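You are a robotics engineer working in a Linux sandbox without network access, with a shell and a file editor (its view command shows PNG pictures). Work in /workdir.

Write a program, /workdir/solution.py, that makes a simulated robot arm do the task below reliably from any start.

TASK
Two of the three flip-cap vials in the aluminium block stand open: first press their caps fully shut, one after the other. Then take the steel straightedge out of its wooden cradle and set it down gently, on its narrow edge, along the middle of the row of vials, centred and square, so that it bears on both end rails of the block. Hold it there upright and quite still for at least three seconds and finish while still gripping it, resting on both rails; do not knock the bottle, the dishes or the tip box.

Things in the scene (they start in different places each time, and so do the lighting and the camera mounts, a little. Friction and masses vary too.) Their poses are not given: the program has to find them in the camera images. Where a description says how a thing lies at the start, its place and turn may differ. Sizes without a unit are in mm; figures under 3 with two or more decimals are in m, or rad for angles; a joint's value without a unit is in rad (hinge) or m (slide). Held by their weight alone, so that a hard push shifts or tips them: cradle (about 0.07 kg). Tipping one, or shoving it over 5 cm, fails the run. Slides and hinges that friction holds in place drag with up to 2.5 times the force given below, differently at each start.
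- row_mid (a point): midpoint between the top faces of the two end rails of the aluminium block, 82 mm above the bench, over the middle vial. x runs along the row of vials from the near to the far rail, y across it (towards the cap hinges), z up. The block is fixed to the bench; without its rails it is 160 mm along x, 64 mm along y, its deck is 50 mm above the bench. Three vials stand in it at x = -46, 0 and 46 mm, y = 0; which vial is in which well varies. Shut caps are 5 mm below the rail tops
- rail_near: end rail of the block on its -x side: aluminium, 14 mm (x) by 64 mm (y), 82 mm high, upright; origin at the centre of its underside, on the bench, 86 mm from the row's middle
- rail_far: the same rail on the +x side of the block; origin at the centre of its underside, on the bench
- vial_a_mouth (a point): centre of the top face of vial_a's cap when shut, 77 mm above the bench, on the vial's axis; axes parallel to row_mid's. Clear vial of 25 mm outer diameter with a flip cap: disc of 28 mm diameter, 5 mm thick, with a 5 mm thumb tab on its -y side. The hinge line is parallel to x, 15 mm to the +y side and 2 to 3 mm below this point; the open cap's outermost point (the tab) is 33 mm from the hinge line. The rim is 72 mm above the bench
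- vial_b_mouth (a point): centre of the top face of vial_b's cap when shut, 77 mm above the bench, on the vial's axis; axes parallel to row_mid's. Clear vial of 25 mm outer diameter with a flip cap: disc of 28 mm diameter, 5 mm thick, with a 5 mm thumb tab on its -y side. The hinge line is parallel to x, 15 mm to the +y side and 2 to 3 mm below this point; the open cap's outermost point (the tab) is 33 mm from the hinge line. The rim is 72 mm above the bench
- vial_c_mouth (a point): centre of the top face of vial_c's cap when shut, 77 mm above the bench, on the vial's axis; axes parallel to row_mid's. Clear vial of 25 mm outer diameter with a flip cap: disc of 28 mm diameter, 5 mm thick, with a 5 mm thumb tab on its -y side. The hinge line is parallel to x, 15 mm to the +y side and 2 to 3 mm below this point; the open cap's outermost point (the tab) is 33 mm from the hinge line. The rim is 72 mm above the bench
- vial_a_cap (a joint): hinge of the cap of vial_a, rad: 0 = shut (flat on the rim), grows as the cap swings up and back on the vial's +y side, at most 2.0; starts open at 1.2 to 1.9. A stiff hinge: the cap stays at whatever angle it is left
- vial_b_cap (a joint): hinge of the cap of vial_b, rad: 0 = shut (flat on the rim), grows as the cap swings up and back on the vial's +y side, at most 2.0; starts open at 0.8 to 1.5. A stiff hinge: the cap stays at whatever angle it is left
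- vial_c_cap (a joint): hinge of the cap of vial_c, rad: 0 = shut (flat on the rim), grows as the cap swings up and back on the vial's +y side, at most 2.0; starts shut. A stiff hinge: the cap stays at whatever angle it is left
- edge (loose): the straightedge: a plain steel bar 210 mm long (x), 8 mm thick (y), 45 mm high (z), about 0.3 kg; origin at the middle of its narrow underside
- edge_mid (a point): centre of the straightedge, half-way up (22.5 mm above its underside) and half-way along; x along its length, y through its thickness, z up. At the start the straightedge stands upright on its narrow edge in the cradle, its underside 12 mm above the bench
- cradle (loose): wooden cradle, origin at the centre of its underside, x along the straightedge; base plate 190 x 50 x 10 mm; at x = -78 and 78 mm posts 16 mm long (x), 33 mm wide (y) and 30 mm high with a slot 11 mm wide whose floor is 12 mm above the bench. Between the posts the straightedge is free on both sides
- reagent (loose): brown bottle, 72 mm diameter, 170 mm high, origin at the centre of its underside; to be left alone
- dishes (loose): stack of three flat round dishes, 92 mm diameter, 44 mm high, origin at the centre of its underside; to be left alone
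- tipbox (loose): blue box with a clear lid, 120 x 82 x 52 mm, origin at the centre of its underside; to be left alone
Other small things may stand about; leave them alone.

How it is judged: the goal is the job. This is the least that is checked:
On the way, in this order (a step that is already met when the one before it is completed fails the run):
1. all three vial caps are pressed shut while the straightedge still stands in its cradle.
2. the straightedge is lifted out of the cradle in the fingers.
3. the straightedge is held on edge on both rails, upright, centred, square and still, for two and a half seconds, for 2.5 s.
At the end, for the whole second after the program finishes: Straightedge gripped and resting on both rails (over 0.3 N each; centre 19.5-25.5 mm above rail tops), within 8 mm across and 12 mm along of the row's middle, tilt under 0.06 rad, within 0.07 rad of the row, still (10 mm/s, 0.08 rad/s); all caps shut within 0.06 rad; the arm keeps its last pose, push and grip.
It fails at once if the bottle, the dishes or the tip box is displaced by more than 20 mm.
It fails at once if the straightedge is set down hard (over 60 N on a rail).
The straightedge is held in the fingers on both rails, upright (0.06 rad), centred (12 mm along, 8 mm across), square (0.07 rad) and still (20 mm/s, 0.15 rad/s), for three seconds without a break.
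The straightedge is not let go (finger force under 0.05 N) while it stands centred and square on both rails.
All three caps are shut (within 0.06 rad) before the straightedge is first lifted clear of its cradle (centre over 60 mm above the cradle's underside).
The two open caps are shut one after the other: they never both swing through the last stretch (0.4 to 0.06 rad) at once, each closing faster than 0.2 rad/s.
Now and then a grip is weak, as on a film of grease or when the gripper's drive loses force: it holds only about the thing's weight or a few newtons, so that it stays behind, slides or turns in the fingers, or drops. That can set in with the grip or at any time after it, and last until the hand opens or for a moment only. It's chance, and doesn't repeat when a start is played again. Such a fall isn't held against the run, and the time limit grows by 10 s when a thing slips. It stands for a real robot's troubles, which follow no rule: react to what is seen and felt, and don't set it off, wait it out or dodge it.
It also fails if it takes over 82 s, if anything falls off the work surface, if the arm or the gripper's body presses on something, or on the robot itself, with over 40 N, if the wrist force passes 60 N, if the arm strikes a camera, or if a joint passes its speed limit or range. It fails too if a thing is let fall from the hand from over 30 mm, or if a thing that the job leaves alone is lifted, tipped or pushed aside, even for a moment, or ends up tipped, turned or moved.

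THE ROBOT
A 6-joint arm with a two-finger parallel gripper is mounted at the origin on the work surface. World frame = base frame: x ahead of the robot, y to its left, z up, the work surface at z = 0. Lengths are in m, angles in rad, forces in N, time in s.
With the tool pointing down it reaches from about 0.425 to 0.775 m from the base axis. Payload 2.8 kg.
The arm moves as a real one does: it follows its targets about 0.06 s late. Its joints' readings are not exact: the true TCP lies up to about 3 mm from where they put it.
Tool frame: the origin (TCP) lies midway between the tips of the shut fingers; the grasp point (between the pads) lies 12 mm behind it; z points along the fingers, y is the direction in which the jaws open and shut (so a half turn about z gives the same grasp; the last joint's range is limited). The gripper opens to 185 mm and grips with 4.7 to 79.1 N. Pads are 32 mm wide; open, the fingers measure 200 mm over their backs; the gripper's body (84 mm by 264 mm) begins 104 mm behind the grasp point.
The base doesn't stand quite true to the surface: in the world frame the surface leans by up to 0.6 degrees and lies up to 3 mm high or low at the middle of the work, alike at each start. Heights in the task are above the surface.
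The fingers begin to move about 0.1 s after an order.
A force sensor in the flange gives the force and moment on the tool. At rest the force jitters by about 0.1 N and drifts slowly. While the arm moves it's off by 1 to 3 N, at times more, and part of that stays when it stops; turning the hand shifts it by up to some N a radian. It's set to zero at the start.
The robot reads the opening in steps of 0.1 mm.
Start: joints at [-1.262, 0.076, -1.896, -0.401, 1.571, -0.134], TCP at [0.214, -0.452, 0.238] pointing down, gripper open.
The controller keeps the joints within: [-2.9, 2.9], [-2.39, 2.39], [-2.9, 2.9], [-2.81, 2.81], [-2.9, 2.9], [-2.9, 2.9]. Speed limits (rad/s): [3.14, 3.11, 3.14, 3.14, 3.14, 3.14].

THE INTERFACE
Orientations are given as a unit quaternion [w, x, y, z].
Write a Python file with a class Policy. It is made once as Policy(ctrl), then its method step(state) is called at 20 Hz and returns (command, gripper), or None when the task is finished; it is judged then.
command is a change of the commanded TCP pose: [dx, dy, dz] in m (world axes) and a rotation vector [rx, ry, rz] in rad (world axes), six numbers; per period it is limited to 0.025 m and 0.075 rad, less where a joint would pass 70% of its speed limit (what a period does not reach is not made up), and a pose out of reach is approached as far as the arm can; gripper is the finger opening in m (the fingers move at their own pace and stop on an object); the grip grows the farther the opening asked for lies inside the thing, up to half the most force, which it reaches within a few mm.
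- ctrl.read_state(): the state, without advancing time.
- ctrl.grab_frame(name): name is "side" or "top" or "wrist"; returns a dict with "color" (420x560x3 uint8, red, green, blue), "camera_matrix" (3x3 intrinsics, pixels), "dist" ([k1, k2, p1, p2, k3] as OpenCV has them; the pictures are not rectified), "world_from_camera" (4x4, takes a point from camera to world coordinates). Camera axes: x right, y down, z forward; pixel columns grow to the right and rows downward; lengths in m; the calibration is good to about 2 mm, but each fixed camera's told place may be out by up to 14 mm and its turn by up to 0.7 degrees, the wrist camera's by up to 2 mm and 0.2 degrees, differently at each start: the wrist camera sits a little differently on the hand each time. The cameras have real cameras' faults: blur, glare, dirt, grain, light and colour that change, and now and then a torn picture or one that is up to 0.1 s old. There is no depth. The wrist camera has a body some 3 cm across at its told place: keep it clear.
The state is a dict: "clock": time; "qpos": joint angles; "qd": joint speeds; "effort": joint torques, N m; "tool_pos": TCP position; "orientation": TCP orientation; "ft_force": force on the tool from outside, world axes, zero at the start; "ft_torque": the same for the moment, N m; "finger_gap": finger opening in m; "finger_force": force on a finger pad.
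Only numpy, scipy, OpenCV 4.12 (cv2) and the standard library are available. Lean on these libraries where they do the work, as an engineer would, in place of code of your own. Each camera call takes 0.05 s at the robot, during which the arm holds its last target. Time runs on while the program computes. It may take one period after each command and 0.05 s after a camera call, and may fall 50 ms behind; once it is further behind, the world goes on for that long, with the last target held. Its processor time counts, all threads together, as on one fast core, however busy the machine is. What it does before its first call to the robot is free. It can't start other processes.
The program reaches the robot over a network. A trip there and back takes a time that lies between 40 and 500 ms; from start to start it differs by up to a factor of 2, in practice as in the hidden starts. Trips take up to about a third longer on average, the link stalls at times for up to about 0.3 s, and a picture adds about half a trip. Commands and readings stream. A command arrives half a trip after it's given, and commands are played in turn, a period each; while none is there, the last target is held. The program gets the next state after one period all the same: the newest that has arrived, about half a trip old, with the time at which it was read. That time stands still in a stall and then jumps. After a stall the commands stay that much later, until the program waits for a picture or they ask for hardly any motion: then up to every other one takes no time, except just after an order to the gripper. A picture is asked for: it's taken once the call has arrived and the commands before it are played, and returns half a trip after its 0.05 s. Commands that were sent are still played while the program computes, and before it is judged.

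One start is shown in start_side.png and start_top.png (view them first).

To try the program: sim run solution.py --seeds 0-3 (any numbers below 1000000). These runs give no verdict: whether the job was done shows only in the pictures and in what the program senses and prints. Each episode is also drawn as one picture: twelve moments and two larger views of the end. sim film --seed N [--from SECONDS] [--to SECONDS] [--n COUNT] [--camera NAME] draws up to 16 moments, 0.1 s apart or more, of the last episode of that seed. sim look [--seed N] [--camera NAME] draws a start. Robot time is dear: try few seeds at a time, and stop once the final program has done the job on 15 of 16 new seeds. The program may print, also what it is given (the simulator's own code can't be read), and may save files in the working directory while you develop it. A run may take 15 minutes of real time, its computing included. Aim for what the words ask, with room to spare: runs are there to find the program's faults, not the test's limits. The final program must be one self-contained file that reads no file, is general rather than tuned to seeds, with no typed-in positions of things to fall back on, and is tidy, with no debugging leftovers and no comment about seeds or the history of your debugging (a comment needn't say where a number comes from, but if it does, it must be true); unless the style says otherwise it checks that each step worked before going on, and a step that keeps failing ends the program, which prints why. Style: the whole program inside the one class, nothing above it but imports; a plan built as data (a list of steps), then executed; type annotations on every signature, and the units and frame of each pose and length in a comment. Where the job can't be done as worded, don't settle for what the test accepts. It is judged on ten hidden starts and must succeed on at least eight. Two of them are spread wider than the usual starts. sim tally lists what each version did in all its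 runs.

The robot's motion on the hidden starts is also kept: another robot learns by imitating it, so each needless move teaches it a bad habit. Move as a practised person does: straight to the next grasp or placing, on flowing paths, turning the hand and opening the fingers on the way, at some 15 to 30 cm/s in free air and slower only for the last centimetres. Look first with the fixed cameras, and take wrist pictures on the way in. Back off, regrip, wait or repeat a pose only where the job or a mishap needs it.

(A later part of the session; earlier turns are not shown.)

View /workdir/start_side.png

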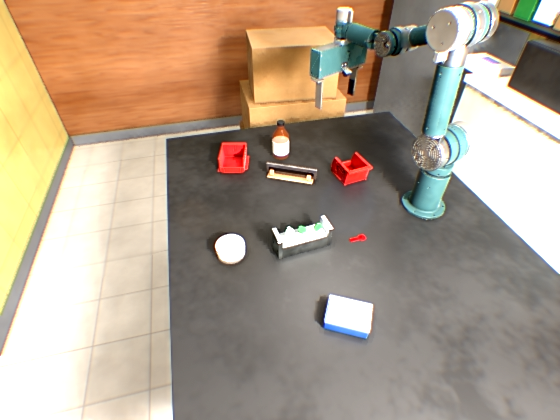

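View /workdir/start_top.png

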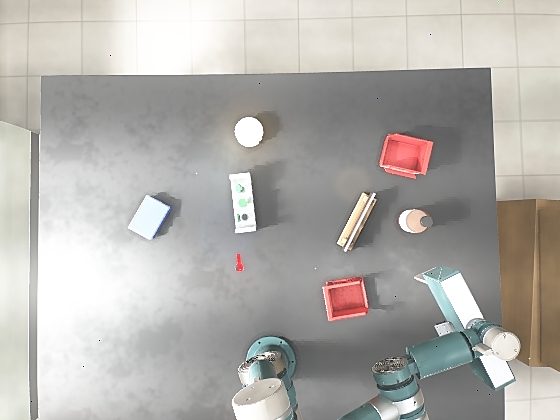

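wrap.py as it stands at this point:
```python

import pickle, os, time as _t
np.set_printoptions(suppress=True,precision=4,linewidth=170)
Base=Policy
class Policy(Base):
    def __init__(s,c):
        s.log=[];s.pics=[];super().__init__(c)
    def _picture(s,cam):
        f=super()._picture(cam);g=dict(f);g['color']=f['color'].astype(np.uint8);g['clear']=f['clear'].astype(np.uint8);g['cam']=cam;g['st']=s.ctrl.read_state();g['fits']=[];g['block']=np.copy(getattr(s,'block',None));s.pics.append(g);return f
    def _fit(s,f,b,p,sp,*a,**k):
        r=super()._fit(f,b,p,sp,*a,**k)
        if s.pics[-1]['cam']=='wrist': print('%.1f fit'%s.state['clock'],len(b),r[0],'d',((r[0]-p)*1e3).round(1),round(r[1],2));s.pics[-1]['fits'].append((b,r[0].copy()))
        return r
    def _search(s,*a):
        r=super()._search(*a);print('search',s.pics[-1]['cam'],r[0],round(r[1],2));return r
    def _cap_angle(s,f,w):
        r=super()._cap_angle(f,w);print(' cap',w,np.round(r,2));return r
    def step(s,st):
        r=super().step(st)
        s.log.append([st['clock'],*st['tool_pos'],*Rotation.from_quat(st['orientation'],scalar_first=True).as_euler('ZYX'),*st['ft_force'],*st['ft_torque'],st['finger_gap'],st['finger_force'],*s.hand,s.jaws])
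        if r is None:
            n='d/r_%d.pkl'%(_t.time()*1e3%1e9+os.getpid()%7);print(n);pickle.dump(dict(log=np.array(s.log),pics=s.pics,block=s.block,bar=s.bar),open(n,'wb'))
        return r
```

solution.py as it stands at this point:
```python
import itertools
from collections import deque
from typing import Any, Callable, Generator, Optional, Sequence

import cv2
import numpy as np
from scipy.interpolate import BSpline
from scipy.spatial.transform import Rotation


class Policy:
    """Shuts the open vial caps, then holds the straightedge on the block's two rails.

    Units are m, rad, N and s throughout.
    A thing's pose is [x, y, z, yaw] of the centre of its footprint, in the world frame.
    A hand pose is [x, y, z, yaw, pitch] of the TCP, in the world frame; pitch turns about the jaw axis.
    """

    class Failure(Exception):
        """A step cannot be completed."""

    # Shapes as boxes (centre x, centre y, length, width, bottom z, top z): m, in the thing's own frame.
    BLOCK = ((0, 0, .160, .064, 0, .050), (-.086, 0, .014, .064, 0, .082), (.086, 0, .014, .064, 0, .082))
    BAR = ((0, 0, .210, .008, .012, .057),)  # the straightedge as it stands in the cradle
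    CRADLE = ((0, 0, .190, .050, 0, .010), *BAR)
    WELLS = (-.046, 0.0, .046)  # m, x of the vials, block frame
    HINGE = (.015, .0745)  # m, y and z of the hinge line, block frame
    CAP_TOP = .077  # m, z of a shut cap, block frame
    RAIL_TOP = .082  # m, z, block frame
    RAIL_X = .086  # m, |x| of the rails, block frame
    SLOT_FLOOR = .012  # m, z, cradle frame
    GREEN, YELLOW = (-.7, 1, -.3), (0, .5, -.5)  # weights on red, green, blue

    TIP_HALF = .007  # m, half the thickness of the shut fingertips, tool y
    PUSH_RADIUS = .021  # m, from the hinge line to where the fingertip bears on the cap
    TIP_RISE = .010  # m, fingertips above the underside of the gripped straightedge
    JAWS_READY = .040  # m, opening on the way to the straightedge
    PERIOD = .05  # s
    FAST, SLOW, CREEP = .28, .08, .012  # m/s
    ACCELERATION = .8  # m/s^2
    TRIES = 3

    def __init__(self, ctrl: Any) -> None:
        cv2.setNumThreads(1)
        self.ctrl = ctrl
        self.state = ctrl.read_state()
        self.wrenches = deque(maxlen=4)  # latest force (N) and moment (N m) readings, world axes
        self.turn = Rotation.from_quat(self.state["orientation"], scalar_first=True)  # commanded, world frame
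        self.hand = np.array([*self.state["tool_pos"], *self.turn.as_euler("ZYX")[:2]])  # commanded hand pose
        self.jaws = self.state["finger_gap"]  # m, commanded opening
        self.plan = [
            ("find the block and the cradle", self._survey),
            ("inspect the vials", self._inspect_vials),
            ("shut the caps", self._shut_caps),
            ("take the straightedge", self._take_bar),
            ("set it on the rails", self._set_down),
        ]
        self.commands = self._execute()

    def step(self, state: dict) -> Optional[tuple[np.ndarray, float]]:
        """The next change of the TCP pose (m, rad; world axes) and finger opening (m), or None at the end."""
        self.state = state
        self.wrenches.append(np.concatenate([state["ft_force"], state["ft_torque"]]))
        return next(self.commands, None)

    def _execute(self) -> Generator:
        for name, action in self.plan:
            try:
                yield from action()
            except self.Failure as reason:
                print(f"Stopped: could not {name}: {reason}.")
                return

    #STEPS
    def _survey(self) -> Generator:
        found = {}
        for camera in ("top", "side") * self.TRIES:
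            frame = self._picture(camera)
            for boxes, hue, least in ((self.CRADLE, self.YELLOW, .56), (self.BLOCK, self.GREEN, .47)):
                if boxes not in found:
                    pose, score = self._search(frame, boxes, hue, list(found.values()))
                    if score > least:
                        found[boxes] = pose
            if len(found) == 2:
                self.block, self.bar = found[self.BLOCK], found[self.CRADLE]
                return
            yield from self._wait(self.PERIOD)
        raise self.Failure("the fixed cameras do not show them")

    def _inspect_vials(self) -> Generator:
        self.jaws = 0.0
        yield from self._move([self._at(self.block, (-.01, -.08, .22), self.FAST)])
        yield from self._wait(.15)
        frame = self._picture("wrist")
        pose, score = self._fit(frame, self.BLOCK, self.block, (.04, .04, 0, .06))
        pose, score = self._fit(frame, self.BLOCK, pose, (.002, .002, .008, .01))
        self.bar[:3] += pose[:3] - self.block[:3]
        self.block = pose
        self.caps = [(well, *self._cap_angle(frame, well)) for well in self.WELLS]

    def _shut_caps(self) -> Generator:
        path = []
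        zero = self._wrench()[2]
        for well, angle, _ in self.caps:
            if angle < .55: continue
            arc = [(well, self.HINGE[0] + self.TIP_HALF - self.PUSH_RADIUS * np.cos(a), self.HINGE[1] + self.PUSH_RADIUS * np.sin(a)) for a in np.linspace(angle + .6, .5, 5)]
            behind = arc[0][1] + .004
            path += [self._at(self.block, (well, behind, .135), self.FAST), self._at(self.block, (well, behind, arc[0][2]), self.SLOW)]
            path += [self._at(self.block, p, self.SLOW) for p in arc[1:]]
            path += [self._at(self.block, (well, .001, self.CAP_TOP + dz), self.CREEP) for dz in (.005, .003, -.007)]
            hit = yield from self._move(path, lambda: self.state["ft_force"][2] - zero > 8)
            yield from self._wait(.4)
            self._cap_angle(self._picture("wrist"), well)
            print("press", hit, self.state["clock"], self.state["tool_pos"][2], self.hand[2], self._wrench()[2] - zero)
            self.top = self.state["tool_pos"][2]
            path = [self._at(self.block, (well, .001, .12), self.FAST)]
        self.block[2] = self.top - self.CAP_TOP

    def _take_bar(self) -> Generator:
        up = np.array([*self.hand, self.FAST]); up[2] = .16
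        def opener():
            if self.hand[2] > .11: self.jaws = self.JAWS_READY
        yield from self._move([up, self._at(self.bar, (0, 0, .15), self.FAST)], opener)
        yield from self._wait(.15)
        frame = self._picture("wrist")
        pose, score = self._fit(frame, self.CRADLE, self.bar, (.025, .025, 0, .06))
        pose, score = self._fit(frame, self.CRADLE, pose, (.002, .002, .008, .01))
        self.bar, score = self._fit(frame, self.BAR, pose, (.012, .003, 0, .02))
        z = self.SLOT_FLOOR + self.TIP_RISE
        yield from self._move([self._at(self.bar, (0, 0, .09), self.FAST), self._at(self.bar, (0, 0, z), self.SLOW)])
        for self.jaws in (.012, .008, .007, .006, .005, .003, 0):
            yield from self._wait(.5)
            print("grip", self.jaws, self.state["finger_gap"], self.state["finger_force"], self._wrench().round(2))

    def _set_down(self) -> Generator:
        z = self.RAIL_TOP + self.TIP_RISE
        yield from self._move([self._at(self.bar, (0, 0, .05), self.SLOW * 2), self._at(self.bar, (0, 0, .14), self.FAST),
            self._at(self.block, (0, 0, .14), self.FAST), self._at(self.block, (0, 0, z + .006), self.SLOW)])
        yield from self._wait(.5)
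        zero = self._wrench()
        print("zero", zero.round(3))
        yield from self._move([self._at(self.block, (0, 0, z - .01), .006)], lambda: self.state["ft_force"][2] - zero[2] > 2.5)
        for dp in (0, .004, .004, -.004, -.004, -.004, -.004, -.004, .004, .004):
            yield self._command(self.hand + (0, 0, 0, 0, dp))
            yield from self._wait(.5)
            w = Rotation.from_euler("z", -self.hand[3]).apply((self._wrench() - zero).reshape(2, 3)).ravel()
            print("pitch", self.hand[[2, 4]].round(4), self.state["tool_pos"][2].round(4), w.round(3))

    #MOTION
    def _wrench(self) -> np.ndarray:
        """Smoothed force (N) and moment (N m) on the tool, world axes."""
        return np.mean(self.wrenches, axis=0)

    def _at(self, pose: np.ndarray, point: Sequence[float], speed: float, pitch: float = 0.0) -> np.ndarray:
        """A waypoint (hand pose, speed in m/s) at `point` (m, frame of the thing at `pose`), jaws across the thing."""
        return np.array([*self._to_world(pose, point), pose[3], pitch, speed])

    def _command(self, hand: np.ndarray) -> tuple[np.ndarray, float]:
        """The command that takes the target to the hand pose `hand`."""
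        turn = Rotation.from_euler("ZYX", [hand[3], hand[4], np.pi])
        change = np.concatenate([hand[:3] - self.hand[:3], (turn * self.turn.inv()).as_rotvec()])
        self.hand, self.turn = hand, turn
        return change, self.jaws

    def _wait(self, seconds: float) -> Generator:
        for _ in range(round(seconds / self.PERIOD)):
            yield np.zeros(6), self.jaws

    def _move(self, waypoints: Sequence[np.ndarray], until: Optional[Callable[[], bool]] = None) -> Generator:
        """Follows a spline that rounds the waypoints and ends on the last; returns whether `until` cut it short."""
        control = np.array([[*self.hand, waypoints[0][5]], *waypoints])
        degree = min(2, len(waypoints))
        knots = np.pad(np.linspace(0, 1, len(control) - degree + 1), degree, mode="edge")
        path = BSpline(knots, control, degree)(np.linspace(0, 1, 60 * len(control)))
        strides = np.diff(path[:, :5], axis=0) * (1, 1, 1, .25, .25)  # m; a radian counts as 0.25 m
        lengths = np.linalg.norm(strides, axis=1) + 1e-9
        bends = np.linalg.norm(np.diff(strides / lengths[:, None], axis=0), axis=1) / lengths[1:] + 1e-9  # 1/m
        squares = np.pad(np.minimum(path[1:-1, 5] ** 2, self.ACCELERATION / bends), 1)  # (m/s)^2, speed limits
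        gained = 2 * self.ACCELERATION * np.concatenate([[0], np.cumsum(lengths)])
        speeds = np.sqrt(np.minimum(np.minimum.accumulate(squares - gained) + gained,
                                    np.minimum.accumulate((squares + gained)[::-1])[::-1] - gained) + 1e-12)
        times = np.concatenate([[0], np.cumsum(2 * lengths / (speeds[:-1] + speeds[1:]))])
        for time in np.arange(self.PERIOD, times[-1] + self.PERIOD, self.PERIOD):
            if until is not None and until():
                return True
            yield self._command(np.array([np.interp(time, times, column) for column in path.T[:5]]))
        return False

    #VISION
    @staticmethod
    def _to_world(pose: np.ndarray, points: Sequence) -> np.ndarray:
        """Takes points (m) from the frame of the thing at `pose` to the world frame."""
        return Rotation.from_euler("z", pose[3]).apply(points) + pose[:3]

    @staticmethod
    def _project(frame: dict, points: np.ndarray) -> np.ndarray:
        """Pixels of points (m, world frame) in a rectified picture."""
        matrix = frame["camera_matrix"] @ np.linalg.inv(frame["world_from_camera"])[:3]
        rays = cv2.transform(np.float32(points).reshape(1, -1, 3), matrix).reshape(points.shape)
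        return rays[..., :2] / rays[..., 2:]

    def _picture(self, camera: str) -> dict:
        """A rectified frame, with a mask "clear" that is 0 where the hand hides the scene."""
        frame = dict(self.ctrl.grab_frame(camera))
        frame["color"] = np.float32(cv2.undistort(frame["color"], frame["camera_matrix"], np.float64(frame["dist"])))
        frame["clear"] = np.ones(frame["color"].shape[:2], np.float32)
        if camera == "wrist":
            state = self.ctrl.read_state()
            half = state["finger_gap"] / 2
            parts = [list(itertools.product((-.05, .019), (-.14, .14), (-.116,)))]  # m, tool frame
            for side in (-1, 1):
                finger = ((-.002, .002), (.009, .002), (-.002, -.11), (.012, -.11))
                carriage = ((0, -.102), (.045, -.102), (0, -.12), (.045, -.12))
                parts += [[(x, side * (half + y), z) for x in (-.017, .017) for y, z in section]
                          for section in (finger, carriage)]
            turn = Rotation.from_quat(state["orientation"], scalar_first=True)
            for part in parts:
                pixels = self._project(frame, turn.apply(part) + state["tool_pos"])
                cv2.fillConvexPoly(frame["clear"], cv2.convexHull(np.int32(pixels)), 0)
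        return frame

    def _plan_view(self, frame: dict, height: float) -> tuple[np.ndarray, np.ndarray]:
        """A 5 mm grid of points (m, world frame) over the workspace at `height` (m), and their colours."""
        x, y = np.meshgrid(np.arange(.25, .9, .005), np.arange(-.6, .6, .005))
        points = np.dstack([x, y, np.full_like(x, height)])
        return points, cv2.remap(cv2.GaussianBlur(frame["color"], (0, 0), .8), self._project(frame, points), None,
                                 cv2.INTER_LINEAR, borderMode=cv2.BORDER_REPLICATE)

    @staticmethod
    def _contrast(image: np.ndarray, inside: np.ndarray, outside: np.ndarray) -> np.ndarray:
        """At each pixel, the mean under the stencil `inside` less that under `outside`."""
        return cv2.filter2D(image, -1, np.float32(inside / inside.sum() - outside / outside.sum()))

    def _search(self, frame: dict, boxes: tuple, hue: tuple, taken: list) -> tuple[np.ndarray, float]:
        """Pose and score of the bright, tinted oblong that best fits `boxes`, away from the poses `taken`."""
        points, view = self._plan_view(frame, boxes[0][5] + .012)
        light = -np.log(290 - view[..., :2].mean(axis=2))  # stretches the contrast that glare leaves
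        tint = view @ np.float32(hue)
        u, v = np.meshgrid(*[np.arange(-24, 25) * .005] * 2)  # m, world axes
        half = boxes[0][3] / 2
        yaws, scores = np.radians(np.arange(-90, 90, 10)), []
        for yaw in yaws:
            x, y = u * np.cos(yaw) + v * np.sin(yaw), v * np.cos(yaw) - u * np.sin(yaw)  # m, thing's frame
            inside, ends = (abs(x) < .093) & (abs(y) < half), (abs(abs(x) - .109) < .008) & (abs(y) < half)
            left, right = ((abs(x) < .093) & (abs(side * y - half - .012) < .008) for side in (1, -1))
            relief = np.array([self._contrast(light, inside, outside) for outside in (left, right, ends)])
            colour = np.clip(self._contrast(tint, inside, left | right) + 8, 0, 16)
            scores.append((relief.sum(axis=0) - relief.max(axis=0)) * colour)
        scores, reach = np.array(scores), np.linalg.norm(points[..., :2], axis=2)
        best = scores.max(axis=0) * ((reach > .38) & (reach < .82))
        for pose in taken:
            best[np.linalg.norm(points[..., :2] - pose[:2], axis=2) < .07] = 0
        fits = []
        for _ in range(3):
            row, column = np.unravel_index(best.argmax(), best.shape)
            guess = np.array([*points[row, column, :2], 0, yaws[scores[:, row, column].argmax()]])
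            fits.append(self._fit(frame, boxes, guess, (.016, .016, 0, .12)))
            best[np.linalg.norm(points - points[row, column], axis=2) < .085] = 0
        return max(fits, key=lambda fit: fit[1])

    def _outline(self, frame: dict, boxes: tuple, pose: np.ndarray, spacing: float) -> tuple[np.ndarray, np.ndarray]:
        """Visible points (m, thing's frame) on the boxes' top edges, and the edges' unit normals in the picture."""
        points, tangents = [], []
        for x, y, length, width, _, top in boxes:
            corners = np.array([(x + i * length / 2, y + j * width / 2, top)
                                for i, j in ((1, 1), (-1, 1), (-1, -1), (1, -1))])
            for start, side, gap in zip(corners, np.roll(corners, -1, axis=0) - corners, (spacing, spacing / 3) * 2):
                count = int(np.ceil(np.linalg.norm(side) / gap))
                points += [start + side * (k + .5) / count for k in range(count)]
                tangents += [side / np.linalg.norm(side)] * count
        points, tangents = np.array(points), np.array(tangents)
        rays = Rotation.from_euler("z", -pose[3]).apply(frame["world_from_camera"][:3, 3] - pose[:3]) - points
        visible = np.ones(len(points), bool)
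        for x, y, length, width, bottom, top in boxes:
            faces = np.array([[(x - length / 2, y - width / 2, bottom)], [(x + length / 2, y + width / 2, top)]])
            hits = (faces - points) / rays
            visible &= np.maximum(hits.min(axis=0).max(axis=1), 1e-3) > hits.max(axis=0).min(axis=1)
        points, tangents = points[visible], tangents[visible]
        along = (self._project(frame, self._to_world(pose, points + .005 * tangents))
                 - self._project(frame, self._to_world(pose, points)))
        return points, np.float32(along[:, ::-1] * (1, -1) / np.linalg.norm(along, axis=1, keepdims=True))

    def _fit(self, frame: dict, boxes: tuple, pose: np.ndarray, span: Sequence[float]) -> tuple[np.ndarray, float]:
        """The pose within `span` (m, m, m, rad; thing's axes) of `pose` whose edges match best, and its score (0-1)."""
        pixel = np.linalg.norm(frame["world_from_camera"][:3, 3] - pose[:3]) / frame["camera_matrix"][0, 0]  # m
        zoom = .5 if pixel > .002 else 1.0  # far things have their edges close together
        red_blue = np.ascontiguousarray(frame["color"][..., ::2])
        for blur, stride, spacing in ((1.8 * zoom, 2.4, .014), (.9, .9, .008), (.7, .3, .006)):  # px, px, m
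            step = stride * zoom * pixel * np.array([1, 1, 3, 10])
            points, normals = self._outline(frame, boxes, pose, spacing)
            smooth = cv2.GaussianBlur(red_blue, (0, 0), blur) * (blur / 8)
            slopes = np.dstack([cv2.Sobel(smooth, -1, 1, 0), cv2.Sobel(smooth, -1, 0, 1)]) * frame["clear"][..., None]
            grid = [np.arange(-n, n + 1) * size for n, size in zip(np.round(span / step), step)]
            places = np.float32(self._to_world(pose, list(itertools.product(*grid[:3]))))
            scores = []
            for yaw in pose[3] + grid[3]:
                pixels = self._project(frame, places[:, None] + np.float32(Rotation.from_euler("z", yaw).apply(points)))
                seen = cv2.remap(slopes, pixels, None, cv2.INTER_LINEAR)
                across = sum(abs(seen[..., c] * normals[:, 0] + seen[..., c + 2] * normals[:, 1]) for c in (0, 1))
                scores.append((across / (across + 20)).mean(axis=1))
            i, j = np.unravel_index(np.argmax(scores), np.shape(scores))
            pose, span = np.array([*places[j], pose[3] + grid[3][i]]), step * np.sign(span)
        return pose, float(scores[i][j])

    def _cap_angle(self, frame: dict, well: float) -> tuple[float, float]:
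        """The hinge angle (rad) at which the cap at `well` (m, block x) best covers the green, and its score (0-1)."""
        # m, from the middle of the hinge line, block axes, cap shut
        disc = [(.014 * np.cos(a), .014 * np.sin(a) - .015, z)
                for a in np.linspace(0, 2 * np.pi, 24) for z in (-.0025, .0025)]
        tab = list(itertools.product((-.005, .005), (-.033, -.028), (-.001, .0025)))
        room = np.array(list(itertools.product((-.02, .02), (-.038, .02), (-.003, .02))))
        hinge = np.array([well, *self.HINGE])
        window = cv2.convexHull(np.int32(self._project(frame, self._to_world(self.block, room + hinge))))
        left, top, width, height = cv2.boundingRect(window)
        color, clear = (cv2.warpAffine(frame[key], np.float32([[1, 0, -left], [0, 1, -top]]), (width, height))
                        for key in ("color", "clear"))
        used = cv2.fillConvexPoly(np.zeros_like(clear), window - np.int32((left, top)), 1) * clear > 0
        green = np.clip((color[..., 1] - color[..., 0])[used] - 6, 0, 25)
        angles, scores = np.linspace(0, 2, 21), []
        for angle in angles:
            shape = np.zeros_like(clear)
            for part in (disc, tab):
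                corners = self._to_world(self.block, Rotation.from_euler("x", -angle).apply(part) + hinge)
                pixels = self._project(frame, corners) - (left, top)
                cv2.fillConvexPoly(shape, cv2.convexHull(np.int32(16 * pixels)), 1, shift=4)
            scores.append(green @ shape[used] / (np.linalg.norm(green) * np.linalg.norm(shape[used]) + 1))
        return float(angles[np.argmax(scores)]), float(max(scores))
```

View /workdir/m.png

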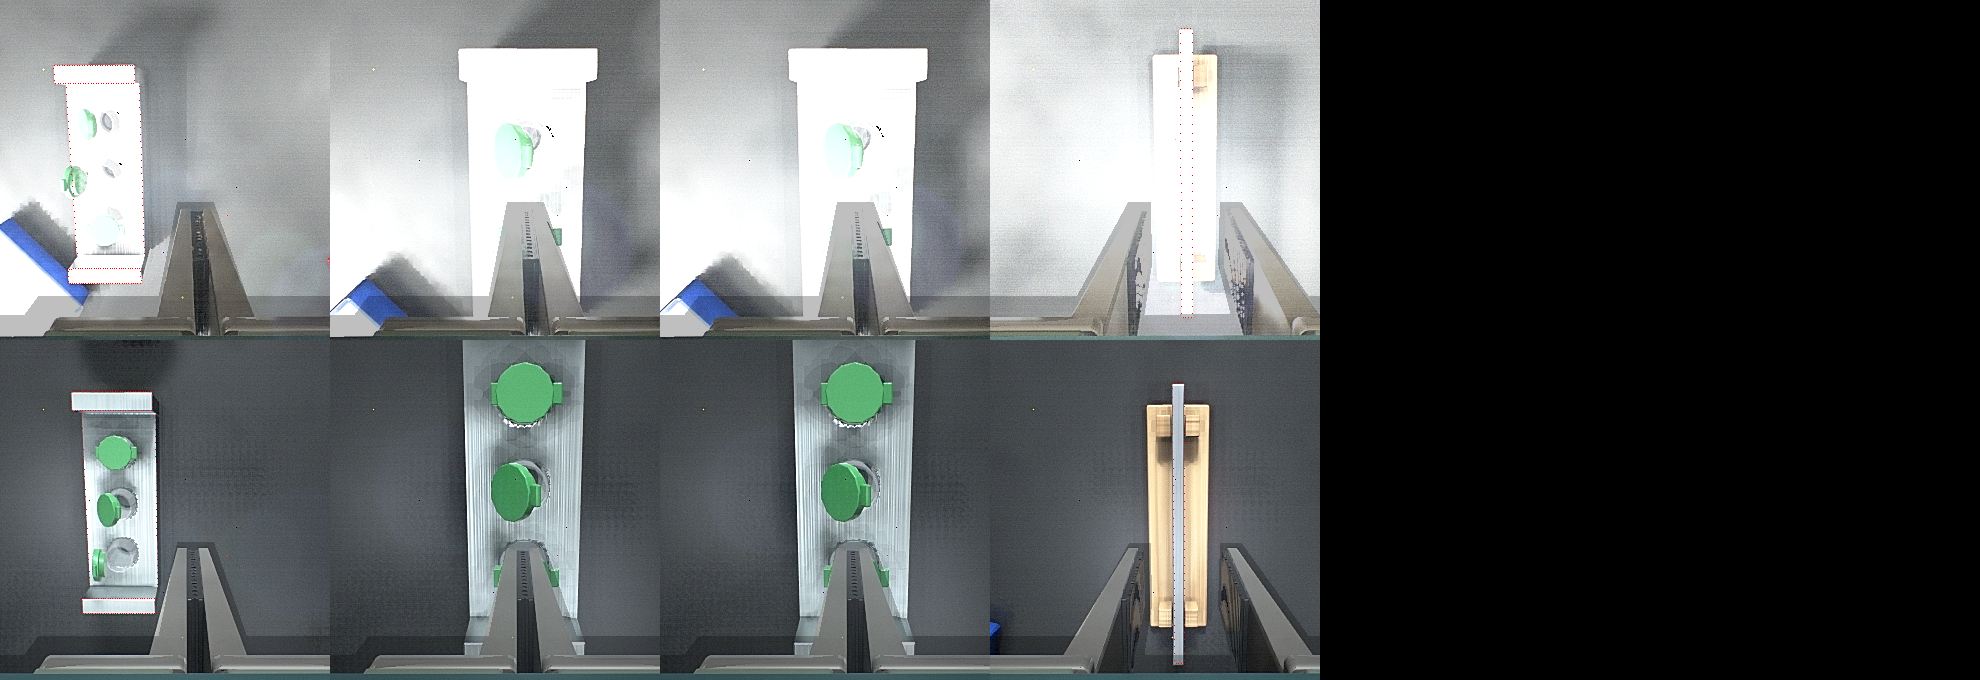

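```bash
cd /workdir; cat > t5.py <<'E'
from solution import *
import pickle
np.set_printoptions(suppress=True,precision=3,linewidth=170)
v=Policy.__new__(Policy);f0=pickle.load(open('d/p0_264.pkl','rb'))['top'];A=np.load('A.npy');O=[];ims=[]
class C:
    def grab_frame(s,n):return f0
v.ctrl=C()
for i in range(1,121):
    f0['color']=cv2.imread(f'looks/top_{i}.png')[...,::-1].copy();f=v._picture('top')
    b,c=[a[a[:,0].argmax()][3:] for a in A[i-1]]
    P,view=v._plan_view(f,.1)
    r=np.hypot(*np.meshgrid(*[np.arange(-13,14)*.005]*2));ins,out=r<.033,(r>.048)&(r<.063)
    s=np.maximum(v._contrast(view[...,1],ins,out),0)*np.maximum(v._contrast(view[...,0]-view[...,1],ins,out),0)
    for p in (b,c):
        q=Rotation.from_euler('z',-p[3]).apply((P-p[:3]).reshape(-1,3)).reshape(P.shape);s[(abs(q[...,0])<.12)&(abs(q[...,1])<.06)]=0
    k=np.unravel_index(s.argmax(),s.shape);B=P[k];sc=s[k];s[np.linalg.norm(P-B,axis=2)<.06]=0
    q=Rotation.from_euler('z',-c[3]).apply(B-c[:3]);d=np.linalg.norm(np.maximum(abs(q[:2])-(.042,.132),0))
    O.append([i,*B[:2],sc,s.max(),*q[:2],d])
    u=np.int32(v._project(f,B));im=cv2.copyMakeBorder(f['color'].astype(np.uint8)[...,::-1],30,30,30,30,0)[u[1]:u[1]+60,u[0]:u[0]+60].copy();im[29:32,29:32]=(0,255,0);ims.append(im)
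O=np.array(O);print(O[np.argsort(O[:,-1])[:10]]);print(O.min(0),O.max(0));print(O[np.argsort(O[:,3]/O[:,4])[:6]])
cv2.imwrite('m.png',cv2.resize(np.vstack([np.hstack(ims[i:i+15]) for i in range(0,120,15)]),None,fx=1.5,fy=1.5))
E
python3 t5.py
```

View /workdir/m.png

```text
[[  47.       0.445   -0.365 1140.577  270.792   -0.06    -0.084    0.018]
 [  38.       0.41    -0.38  1945.459 1547.635   -0.001   -0.151    0.019]
 [  57.       0.4     -0.37  1750.434 1100.532   -0.086   -0.118    0.044]
 [  43.       0.37    -0.44  1344.789  318.957   -0.082   -0.156    0.046]
 [   4.       0.41    -0.395 1742.141  121.004    0.004   -0.186    0.054]
 [ 119.       0.405   -0.39  1504.561  441.421   -0.071   -0.186    0.061]
 [  29.       0.415   -0.43  1246.384  572.814    0.038   -0.216    0.084]
 [  83.       0.445   -0.415 1968.807 1698.      -0.058   -0.22     0.089]
 [  97.       0.485   -0.41   737.493   55.235    0.037   -0.235    0.103]
 [  49.       0.425   -0.395 1304.082 1234.377   -0.157   -0.134    0.115]]
[  1.      0.25   -0.6   505.711  22.605  -0.787  -0.874   0.018] [ 120.       0.665   -0.245 3156.647 1974.276    0.477    0.074    0.795]
[[  45.       0.25    -0.265 1641.898 1635.95    -0.245    0.074    0.203]
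 [  30.       0.47    -0.45  1501.603 1491.894   -0.089   -0.316    0.19 ]
 [  66.       0.43    -0.39  1454.945 1426.698   -0.085   -0.479    0.35 ]
 [  79.       0.5     -0.395 1874.391 1796.266   -0.046   -0.508    0.376]
 [  85.       0.455   -0.375 1443.36  1382.799   -0.448   -0.382    0.477]
 [  40.       0.25    -0.6   1723.312 1644.048   -0.015   -0.874    0.742]]
```

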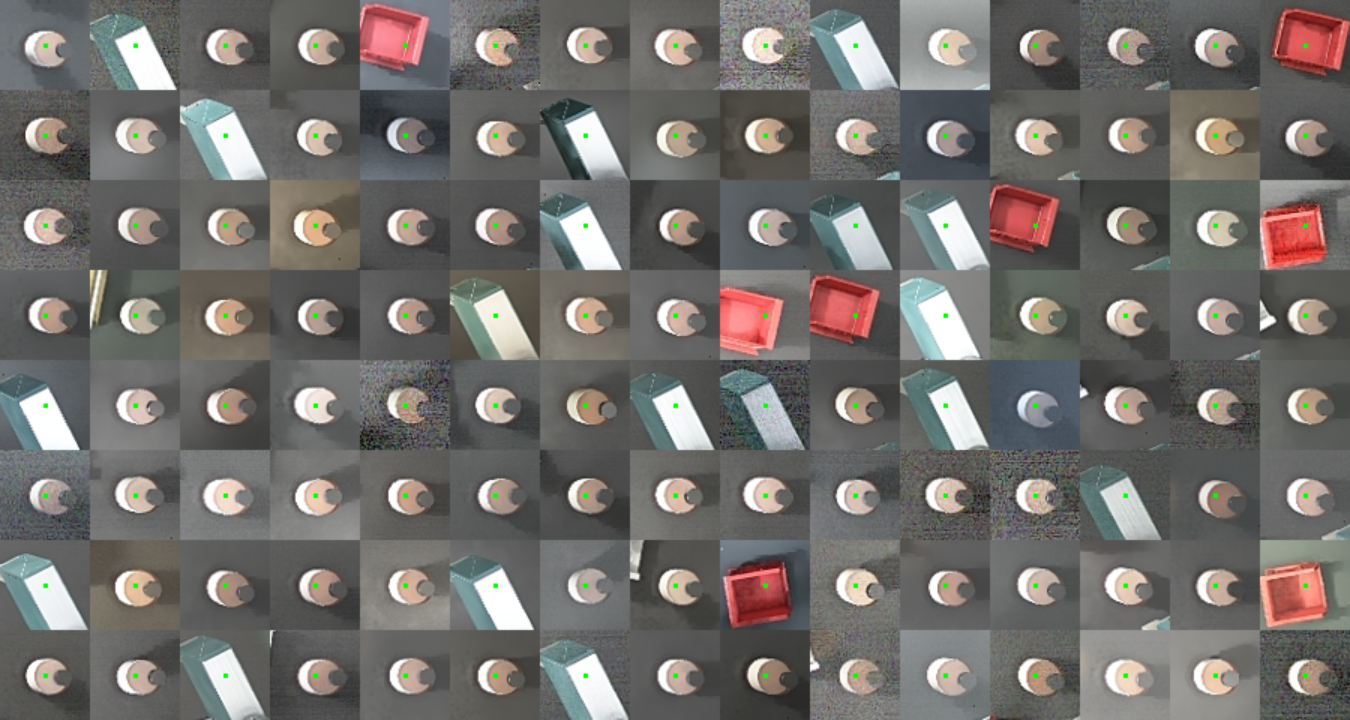

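```bash
cd /workdir; python3 - <<'E'
s=open('solution.py').read()
a=s.index('    TIP_HALF = ');b=s.index('    def _at(')
s=s[:a]+'''    TIP_HALF = (.016, .007)  # m, half the shut fingertips along tool x and y
    SENSOR_ARM = .257  # m, from the force sensor to the TCP along tool z, measured from contact moments
    PUSH_RADIUS = .021  # m, from the hinge line to where the fingertip bears on the cap
    TIP_RISE = .010  # m, fingertips above the underside of the gripped straightedge
    BAR_WEIGHT = 2.9  # N
    PERIOD = .05  # s
    FAST, SLOW, CREEP = .28, .08, .006  # m/s
    ACCELERATION = .7  # m/s^2
    HOLD = 3.6  # s
    TRIES = 3

    def __init__(self, ctrl: Any) -> None:
        cv2.setNumThreads(1)
        self.ctrl = ctrl
        self.state = ctrl.read_state()
        self.wrenches: list[np.ndarray] = []  # force (N) and moment (N m) readings so far, world axes
        self.turn = Rotation.from_quat(self.state["orientation"], scalar_first=True)  # commanded, world frame
        self.hand = np.array([*self.state["tool_pos"], *self.turn.as_euler("ZYX")[:2]])  # commanded hand pose
        self.jaws = self.state["finger_gap"]  # m, commanded opening
        self.block: Optional[np.ndarray] = None  # pose, world frame
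        self.bar: Optional[np.ndarray] = None  # pose of the bench under the cradled straightedge, world frame
        self.pitch = 0.0  # rad, of the hand while it holds the straightedge
        self.open_caps: dict[float, float] = {}  # well (m, block x): hinge angle (rad)
        self.empty_force = 0.0  # N, world z, what the sensor reads with the hand empty
        self.carried = np.zeros(6)  # N and N m, world axes, what it reads with the straightedge hanging free
        self.plan = [  # name, action, step to go back to if it fails
            ("survey the bench", self._survey, "survey the bench"),
            ("inspect the vials", self._inspect_vials, "inspect the vials"),
            ("shut the caps", self._shut_caps, "inspect the vials"),
            ("locate the straightedge", self._locate_bar, "locate the straightedge"),
            ("grip the straightedge", self._grip_bar, "locate the straightedge"),
            ("carry it to the block", self._carry_bar, "locate the straightedge"),
            ("set it on the rails", self._set_down, "locate the straightedge"),
            ("hold it still", self._hold_still, "hold it still"),
        ]
        self.commands = self._execute()

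    def step(self, state: dict) -> Optional[tuple[np.ndarray, float]]:
        """The next change of the TCP pose (m, rad; world axes) and finger opening (m), or None at the end."""
        self.state = state
        self.wrenches.append(np.concatenate([state["ft_force"], state["ft_torque"]]))
        return next(self.commands, None)

    def _execute(self) -> Generator:
        """Runs the plan, yielding one command a period."""
        names = [name for name, _, _ in self.plan]
        failures, index = dict.fromkeys(names, 0), 0
        while index < len(self.plan):
            name, action, fallback = self.plan[index]
            try:
                yield from action()
                index += 1
            except self.Failure as reason:
                print(f"Could not {name}: {reason}.")
                failures[name] += 1
                if failures[name] == self.TRIES:
                    print(f"Giving up: this step failed {self.TRIES} times.")
                    return
                index = names.index(fallback)
        print("Done: the caps are shut and the straightedge is held on both rails.")

    # Steps

    def _survey(self) -> Generator:
        """Finds the cradle and the block roughly, from above or, if that view is washed out, from the side."""
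        found = {}
        for camera in ("top", "side"):
            frame = self._picture(camera)
            for boxes, hue, least in ((self.CRADLE, self.YELLOW, .55), (self.BLOCK, self.GREEN, .47)):
                if boxes not in found:
                    pose, score = self._search(frame, boxes, hue, list(found.values()))
                    if score > least:
                        found[boxes] = pose
            if camera == "top":
                overhead = frame
            if len(found) == 2:
                self.block, self.bar = found[self.BLOCK], found[self.CRADLE]
                self.pitch = self._pitch_clear_of(self._find_bottle(overhead))
                return
        yield from self._wait(.2)
        raise self.Failure("the fixed cameras do not show both the block and the cradle")

    def _inspect_vials(self) -> Generator:
        """On the way in, still higher than the bottle, measures the block's pose and the caps' angles."""
        self.jaws = 0.0
        frame = yield from self._look_from(self.block, (-.01, -.08, .22))
        pose, score = self._locate(frame, self.BLOCK, self.block, .045)
        if score < .3:
            raise self.Failure("the wrist camera does not show the block")
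        self.bar[:3] += pose[:3] - self.block[:3]  # most of the fixed camera's error is common to both
        self.block = pose
        seen = {well: self._cap_angle(frame, well) for well in self.WELLS}
        ajar = .55  # rad, between shut and the least that an open cap stands open
        angles = {well: ajar if angle is None else angle for well, angle in seen.items()}
        least, second, _ = sorted(angles.values())
        if self.open_caps:
            wells = [well for well in self.WELLS if well in self.open_caps or angles[well] > ajar]
        else:
            wells = [well for well in self.WELLS if angles[well] > least or second - least < .12]
        self.open_caps = {well: 2.0 if seen[well] is None else max(seen[well], .8) for well in wells}

    def _shut_caps(self) -> Generator:
        """Swings each open cap over with the shut fingers and presses it until it stops hard on the rim."""
        zero = self._wrench()[2]
        hinge_y, hinge_z = self.HINGE[0] + self.TIP_HALF[1], self.HINGE[1]  # m, block frame, as the TCP circles it
        for well, angle in list(self.open_caps.items()):
            widest = min(angle + .35, 2.0)
            behind = hinge_y + .008 - min(.033 * np.cos(widest), self.PUSH_RADIUS * np.cos(widest))  # m, block y
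            sweep = [(behind, hinge_z + self.PUSH_RADIUS)]  # m, block y and z
            sweep += [(hinge_y - self.PUSH_RADIUS * np.cos(a), hinge_z + self.PUSH_RADIUS * np.sin(a))
                      for a in np.linspace(min(widest, 1.5), .3, 4)]
            yield from self._move([*self._rise(.122), self._at(self.block, (well, behind, .128), self.FAST),
                                   *(self._at(self.block, (well, y, z), self.SLOW) for y, z in sweep)])
            shut = self.block[2] + self.CAP_TOP  # m, world z
            stopped = yield from self._creep(shut - .007, lambda: self.state["ft_force"][2] - zero > 10)
            yield from self._wait(.1)
            if not stopped or abs(self.state["tool_pos"][2] - shut) > .004:
                raise self.Failure("the fingers did not stop at the height of a shut cap")
            del self.open_caps[well]
        error = self.state["tool_pos"][2] - self.CAP_TOP - self.block[2]  # m; touch gives heights better than sight
        self.block[2] += error
        self.bar[2] += error

    def _locate_bar(self) -> Generator:
        """Measures the straightedge's pose from above the cradle."""
        frame = yield from self._look_from(self.bar, (0, 0, .16), jaws=.05)
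        self.empty_force = self._wrench()[2]
        cradle, score = self._locate(frame, self.CRADLE, self.bar, .03)
        bar, bar_score = self._fit(frame, self.BAR, cradle, (.014, .003, 0, .02))
        if score < .18 or bar_score < .45 * score:
            raise self.Failure("the wrist camera does not show it standing in the cradle")
        self.bar = np.array([*bar[:2], self.block[2], bar[3]])

    def _grip_bar(self) -> Generator:
        """Grips the straightedge firmly about its centre of mass."""
        self.jaws = .026
        yield from self._move([self._holding(self.bar, .09, self.FAST), self._holding(self.bar, .06, self.FAST),
                               self._holding(self.bar, self.SLOT_FLOOR, self.SLOW)])
        self.jaws = .004
        yield from self._wait(1.5, lambda: self.state["finger_force"] > 20)
        if not self._gripped():
            raise self.Failure("the fingers did not close on it")

    def _carry_bar(self) -> Generator:
        """Lifts the straightedge straight out of its slots and brings it over the rails in one arc."""
        yield from self._move([self._holding(self.bar, .03, 2 * self.SLOW), self._holding(self.bar, .125, self.FAST),
                               self._holding(self.block, .145, self.FAST),
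                               self._holding(self.block, self.RAIL_TOP + .012, self.SLOW),
                               self._holding(self.block, self.RAIL_TOP + .003, self.SLOW)], self._mind_load)
        if not self._gripped():
            raise self.Failure("it slipped out of the fingers")

    def _mind_load(self) -> bool:
        """Whether the straightedge is lost or has landed early; just over the rails, eases the grip so it can give."""
        over_rails = np.linalg.norm(self.hand[:3] - self._holding(self.block, self.RAIL_TOP, 0)[:3]) < .045
        if over_rails and self.jaws < .005 and self._gripped():
            self.jaws = self.state["finger_gap"] - .0004
        return not self._gripped() or (over_rails and self.state["ft_force"][2] - self.empty_force > 6)

    def _set_down(self) -> Generator:
        """Lowers the straightedge the last millimetres, until the rails push back."""
        if self.state["ft_force"][2] - self.empty_force > 6:  # it has slid down in the fingers and is there already
            yield from self._wait(.3)
            yield from self._move([np.array([*self.hand[:2], self.state["tool_pos"][2] + .003, *self.hand[3:], self.SLOW])])
            yield from self._wait(.4)
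        touch = self.empty_force + 1.5  # N, world z
        yield from self._creep(self._lowest(), lambda: self.state["ft_force"][2] > touch or not self._gripped())
        if not self._gripped():
            raise self.Failure("it slipped out of the fingers")
        self.carried = np.median(self.wrenches[-9:-2], axis=0)
        self.carried[2] = min(self.carried[2], self.empty_force - .8 * self.BAR_WEIGHT)

    def _hold_still(self) -> Generator:
        """Holds still while both rails bear; trims push and pitch, and starts the count again, if they do not."""
        since = start = self.state["clock"]
        while self.state["clock"] - since < self.HOLD:
            yield from self._wait(.35)
            if not self._gripped():
                raise self.Failure("it is no longer in the fingers")
            near, far = self._rail_loads()
            room = self.hand[2] - self._lowest()  # m
            if min(near, far) > (2.0 if room > 1e-4 else .5) and near + far < 25:
                continue
            if self.state["clock"] - start > 8:
                raise self.Failure("it does not bear on both rails")
            lift = np.clip((near + far - 12) / 15e3, -min(room, .0006), .0006)  # m
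            tilt = .008 * np.clip((near - far) / max(near + far, 6), -1, 1)  # rad
            yield self._command(self.hand + (0, 0, lift, 0, tilt))
            since = self.state["clock"]

    # Touch

    def _wrench(self) -> np.ndarray:
        """Smoothed force (N) and moment (N m) on the tool, world axes."""
        return np.mean(self.wrenches[-3:], axis=0)

    def _gripped(self) -> bool:
        """Whether something as thick as the straightedge keeps the jaws from closing as far as ordered."""
        return max(.006, self.jaws + .0002) < self.state["finger_gap"] < .011

    def _rail_loads(self) -> tuple[float, float]:
        """Upward forces (N) of the near and the far rail on the straightedge."""
        force, moment = (self._wrench() - self.carried).reshape(2, 3)
        sensor = self.hand[:3] - self.turn.apply((0, 0, self.SENSOR_ARM))  # m, world frame
        moment = moment + np.cross(sensor - self._to_world(self.block, (0, 0, self.RAIL_TOP)), force)
        excess = Rotation.from_euler("z", -self.block[3]).apply(moment)[1] / self.RAIL_X
        return (force[2] + excess) / 2, (force[2] - excess) / 2

    # Motion

    def _pitch_clear_of(self, bottle: Optional[np.ndarray]) -> float:
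        """The least pitch (rad) that keeps the gripper's body off the bottle (m, world frame) during the grasp."""
        if bottle is None:
            return 0.0
        body = list(itertools.product(np.linspace(-.042, .042, 9), np.linspace(-.132, .132, 27),
                                      np.linspace(-.2, -.116, 9)))  # m, tool frame
        clearances = {}
        for self.pitch in (0.0, -.15, .15, -.3, .3, -.45, .45):
            grasp = self._holding(self.bar, self.SLOT_FLOOR, 0)
            points = Rotation.from_euler("ZYX", [*grasp[3:5], np.pi]).apply(body) + grasp[:3]
            low = points[points[:, 2] < .175]
            clearances[self.pitch] = np.linalg.norm(low[:, :2] - bottle[:2], axis=1).min(initial=.046)
        return max(clearances, key=clearances.get)

    def _holding(self, pose: np.ndarray, height: float, speed: float) -> np.ndarray:
        """The waypoint at which the straightedge's underside is `height` (m) above the thing at `pose`."""
        rise = self.TIP_RISE + self.TIP_HALF[0] * abs(np.sin(self.pitch))
        return self._at(pose, (.012 * np.tan(-self.pitch), 0, height + rise), speed, self.pitch)

    def _lowest(self) -> float:
        """The least TCP height (m, world z) over the rails; it keeps the fingertips off the caps."""
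        return self._holding(self.block, self.RAIL_TOP - .007, 0)[2]

    def _rise(self, height: float) -> list[np.ndarray]:
        """A waypoint straight above the hand at `height` (m, world z), or none if the hand is that high already."""
        return [np.array([*self.hand[:2], height, *self.hand[3:], self.FAST])] if self.hand[2] < height else []

    def _look_from(self, pose: np.ndarray, point: Sequence[float], jaws: float = 0.0) -> Generator:
        """Goes to `point` (m, frame of the thing at `pose`) with the opening `jaws` (m) and returns a wrist picture."""
        goal = self._at(pose, point, self.FAST)
        if np.linalg.norm(goal[:3] - self.hand[:3]) < .005:  # a second look is from elsewhere, which moves the glare
            goal = self._at(pose, np.add(point, (.02, -.04, .03)), self.FAST)
        self.jaws = jaws
        yield from self._move([*self._rise(.11), *self._rise(.15), goal])
        yield from self._wait(.15)
        return self._picture("wrist")

'''+s[b:]
s=s.replace('''    def _wait(self, seconds: float) -> Generator:
        for _ in range(round(seconds / self.PERIOD)):
            yield np.zeros(6), self.jaws
''','''    def _wait(self, seconds: float, until: Optional[Callable[[], bool]] = None) -> Generator:
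        """Keeps the target for `seconds`, or until `until` holds."""
        for _ in range(round(seconds / self.PERIOD)):
            if until is not None and until():
                return
            yield np.zeros(6), self.jaws

    def _creep(self, floor: float, until: Callable[[], bool]) -> Generator:
        """Sinks slowly, at most to `floor` (m, world z); returns whether `until` stopped it.

        The target is kept close to the last reading, which bounds the contact force even if the link stalls.
        """
        while self.hand[2] > floor and not until():
            lead = self.state["tool_pos"][2] - self.hand[2]  # m
            speed = self.CREEP * np.interp(lead, (.0018, .0028), (1, .15))
            yield self._command(self.hand - (0, 0, speed * self.PERIOD, 0, 0))
        yield from self._wait(.4, until)
        return until()
''').replace("    #VISION\n","    # Sight\n\n")
s=s.replace('''    def _outline(''','''    def _find_bottle(self, frame: dict) -> Optional[np.ndarray]:
        """A point (m, world frame) on the axis of the bottle, a pale reddish disc from above, if it is by the cradle."""
        points, view = self._plan_view(frame, .1)
        radius = np.hypot(*np.meshgrid(*[np.arange(-13, 14) * .005] * 2))  # m
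        disc, ring = radius < .033, abs(radius - .055) < .008
        pale, red = (self._contrast(image, disc, ring) for image in (view[..., 1], view[..., 0] - view[..., 1]))
        scores = np.maximum(pale, 0) * red * (red < pale) * (np.linalg.norm(points[..., :2] - self.bar[:2], axis=2) < .24)
        for pose in (self.block, self.bar):
            local = abs((points - pose[:3]) @ Rotation.from_euler("z", pose[3]).as_matrix())  # m, thing's frame
            scores[(local[..., 0] < .12) & (local[..., 1] < .06)] = 0
        return points.reshape(-1, 3)[scores.argmax()] if scores.max() > 400 else None

    def _locate(self, frame: dict, boxes: tuple, guess: np.ndarray, doubt: float) -> tuple[np.ndarray, float]:
        """Pose, height included, and score of a thing that stands within `doubt` (m) of the pose `guess`."""
        pose, _ = self._fit(frame, boxes, guess, (doubt, doubt, 0, .06))
        return self._fit(frame, boxes, pose, (.002, .002, .006, .01))

    def _outline(''')
s=s.replace('''-> tuple[float, float]:
        """The hinge angle (rad) at which the cap at `well` (m, block x) best covers the green, and its score (0-1)."""''','''-> Optional[float]:
        """The hinge angle (rad) at which the cap at `well` (m, block x) best covers the green; None if unclear."""''')
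s=s.replace("return float(angles[np.argmax(scores)]), float(max(scores))","return float(angles[np.argmax(scores)]) if max(scores) > .55 else None")
s=s.replace("(-.05, .019), (-.14, .14)","(-.05, .016), (-.14, .14)")
s=s.replace("        self.jaws = 0.0\n        frame = yield","        frame = yield")
open('solution.py','w').write(s)
w=open('wrap.py').read()
w=w.replace("np.round(r,2)","r").replace("    def step(",'''    def _creep(s,*a):
        t=s.state['clock'];k=len(s.wrenches);r=yield from super()._creep(*a)
        print('%.1f creep'%t,r,'dur %.2f z %.1f'%(s.state['clock']-t,1e3*(s.state['tool_pos'][2]-s.block[2])),'medF %.1f'%np.median([w[2] for w in s.wrenches[k-1:]]));return r
    def _rail_loads(s):
        r=super()._rail_loads();print('(%.1f %.1f)'%r,end=' ');return r
    def _pitch_clear_of(s,b):
        r=super()._pitch_clear_of(b)
        if b is not None: print('bottle',b,r)
        return r
    def step(''').replace("if s.pics[-1]['cam']=='wrist':","if s.pics[-1]['cam']=='wrist' and (sp[2] or len(b)==1):")
open('wrap.py','w').write(w)
E
cat > go.sh <<'E'
cat solution.py wrap.py > dev.py; for s in "$@"; do sim run dev.py --seeds $s | grep -v drawn | tee -a runs.txt; done
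E
sh go.sh 0-3
```

```text
seed 0: ran (25.02 s, 0.72 s of it while the program computed)
  peaks (forces smoothed over 0.04 s; joint_speed as a share of its limit): {'wrist_N': 28.33, 'joint_speed': 0.28}
  printed:
    search top [ 0.6054 -0.2542  0.      0.3491] 0.73
    search top [ 0.5459  0.2584  0.     -0.4931] 0.69
    bottle [ 0.425 -0.4    0.1  ] 0.0
    3.8 fit 3 [ 0.5373  0.2602 -0.0009 -0.4868] d [-0.1  0.4 -0.9  0. ] 0.51
     cap -0.046 0.0
     cap 0.0 1.9000000000000001
     cap 0.046 1.0
    5.7 creep True dur 1.35 z 75.7 medF 3.4
    8.6 creep True dur 1.40 z 75.8 medF 4.4
    13.1 fit 2 [ 0.6039 -0.2523  0.001   0.3597] d [0.4 0.4 3.2 0. ] 0.31
    13.1 fit 1 [ 0.6049 -0.252   0.001   0.3597] d [1.  0.4 0.  0. ] 0.19
    18.0 creep True dur 1.75 z 88.9 medF -3.2
    (5.2 4.9) (5.2 4.9) (5.3 4.9) (5.0 4.9) (5.2 4.9) (5.4 4.7) (5.4 4.7) (5.2 4.9) (5.4 4.6) (5.2 4.7) (5.1 4.9) Done: the caps are shut and the straightedge is held on both rails.
    d/r_217230783.pkl
seed 1: ran (21.91 s, 0.73 s of it while the program computed)
  peaks (forces smoothed over 0.04 s; joint_speed as a share of its limit): {'wrist_N': 26.61, 'joint_speed': 0.32}
  printed:
    search top [0.6251 0.2575 0.     0.1595] 0.66
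    search top [ 0.5407 -0.1002  0.      0.4498] 0.7
    3.3 fit 3 [ 0.5492 -0.1144  0.      0.4467] d [0. 0. 0. 0.] 0.77
     cap -0.046 1.6
     cap 0.0 0.8
     cap 0.046 0.1
    5.2 creep True dur 1.25 z 76.9 medF 1.7
    7.9 creep True dur 1.45 z 76.9 medF 2.7
    11.8 fit 2 [ 0.6328  0.2451 -0.0026  0.1622] d [-0.3 -0.  -2.4  0. ] 0.72
    11.8 fit 1 [ 0.6329  0.2448 -0.0026  0.1568] d [ 0.  -0.3  0.  -5.4] 0.62
    16.1 creep True dur 0.65 z 93.8 medF -3.2
    (6.1 3.1) (6.1 3.0) (6.3 2.8) (6.4 2.8) (6.3 2.8) (6.3 2.9) (6.3 2.7) (6.2 3.0) (6.2 3.0) (6.0 3.0) (6.2 2.9) Done: the caps are shut and the straightedge is held on both rails.
    d/r_217228983.pkl
seed 2: ran (22.82 s, 0.72 s of it while the program computed)
  peaks (forces smoothed over 0.04 s; joint_speed as a share of its limit): {'wrist_N': 22.88, 'joint_speed': 0.52}
  printed:
    search top [ 0.5017 -0.2554  0.     -1.0172] 0.72
    search top [ 0.6002  0.1305  0.     -0.4089] 0.74
    bottle [ 0.435 -0.385  0.1  ] -0.15
    3.4 fit 3 [ 0.5891  0.1285 -0.0019 -0.412 ] d [-0.3  0.1 -1.9 -3.1] 0.66
     cap -0.046 1.1
     cap 0.0 1.8
     cap 0.046 0.1
    5.2 creep True dur 1.00 z 77.2 medF 3.1
    7.9 creep True dur 1.01 z 77.3 medF 3.9
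    11.6 fit 2 [ 0.4947 -0.2553 -0.0008 -1.0198] d [0.  0.  0.8 0. ] 0.67
    11.6 fit 1 [ 0.4966 -0.2578 -0.0008 -1.0172] d [ 1.9 -2.6  0.   2.7] 0.64
    16.1 creep True dur 1.55 z 92.0 medF -3.4
    (7.0 2.5) (6.8 2.8) (6.7 2.9) (6.8 2.8) (6.9 2.7) (6.8 2.7) (6.7 2.8) (6.5 3.0) (6.8 2.6) (6.7 2.9) (6.6 2.9) Done: the caps are shut and the straightedge is held on both rails.
    d/r_217229132.pkl
seed 3: ran (21.77 s, 0.67 s of it while the program computed)
  peaks (forces smoothed over 0.04 s; joint_speed as a share of its limit): {'wrist_N': 26.78, 'joint_speed': 0.36}
  printed:
    search top [ 0.4377  0.233   0.     -0.2156] 0.64
    search top [ 0.5171 -0.1273  0.      0.086 ] 0.68
    2.9 fit 3 [ 0.5188 -0.1134  0.      0.0798] d [0. 0. 0. 0.] 0.69
     cap -0.046 1.8
     cap 0.0 0.0
     cap 0.046 0.9
    4.9 creep True dur 1.20 z 76.8 medF 3.0
    7.7 creep True dur 1.40 z 76.8 medF 1.4
    11.7 fit 2 [ 0.4385  0.2482  0.0005 -0.2103] d [ 0.3 -0.1  0.8  0. ] 0.68
    11.7 fit 1 [ 0.4368  0.2488  0.0005 -0.2103] d [-1.8  0.6  0.   0. ] 0.61
    15.8 creep True dur 0.75 z 93.6 medF -3.7
    (6.4 2.8) (6.5 2.9) (6.4 2.9) (6.4 3.0) (6.5 2.8) (6.4 2.9) (6.5 2.8) (6.4 2.8) (6.4 2.9) (6.6 2.8) (6.6 2.8) Done: the caps are shut and the straightedge is held on both rails.
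    d/r_217229347.pkl
4 run
```

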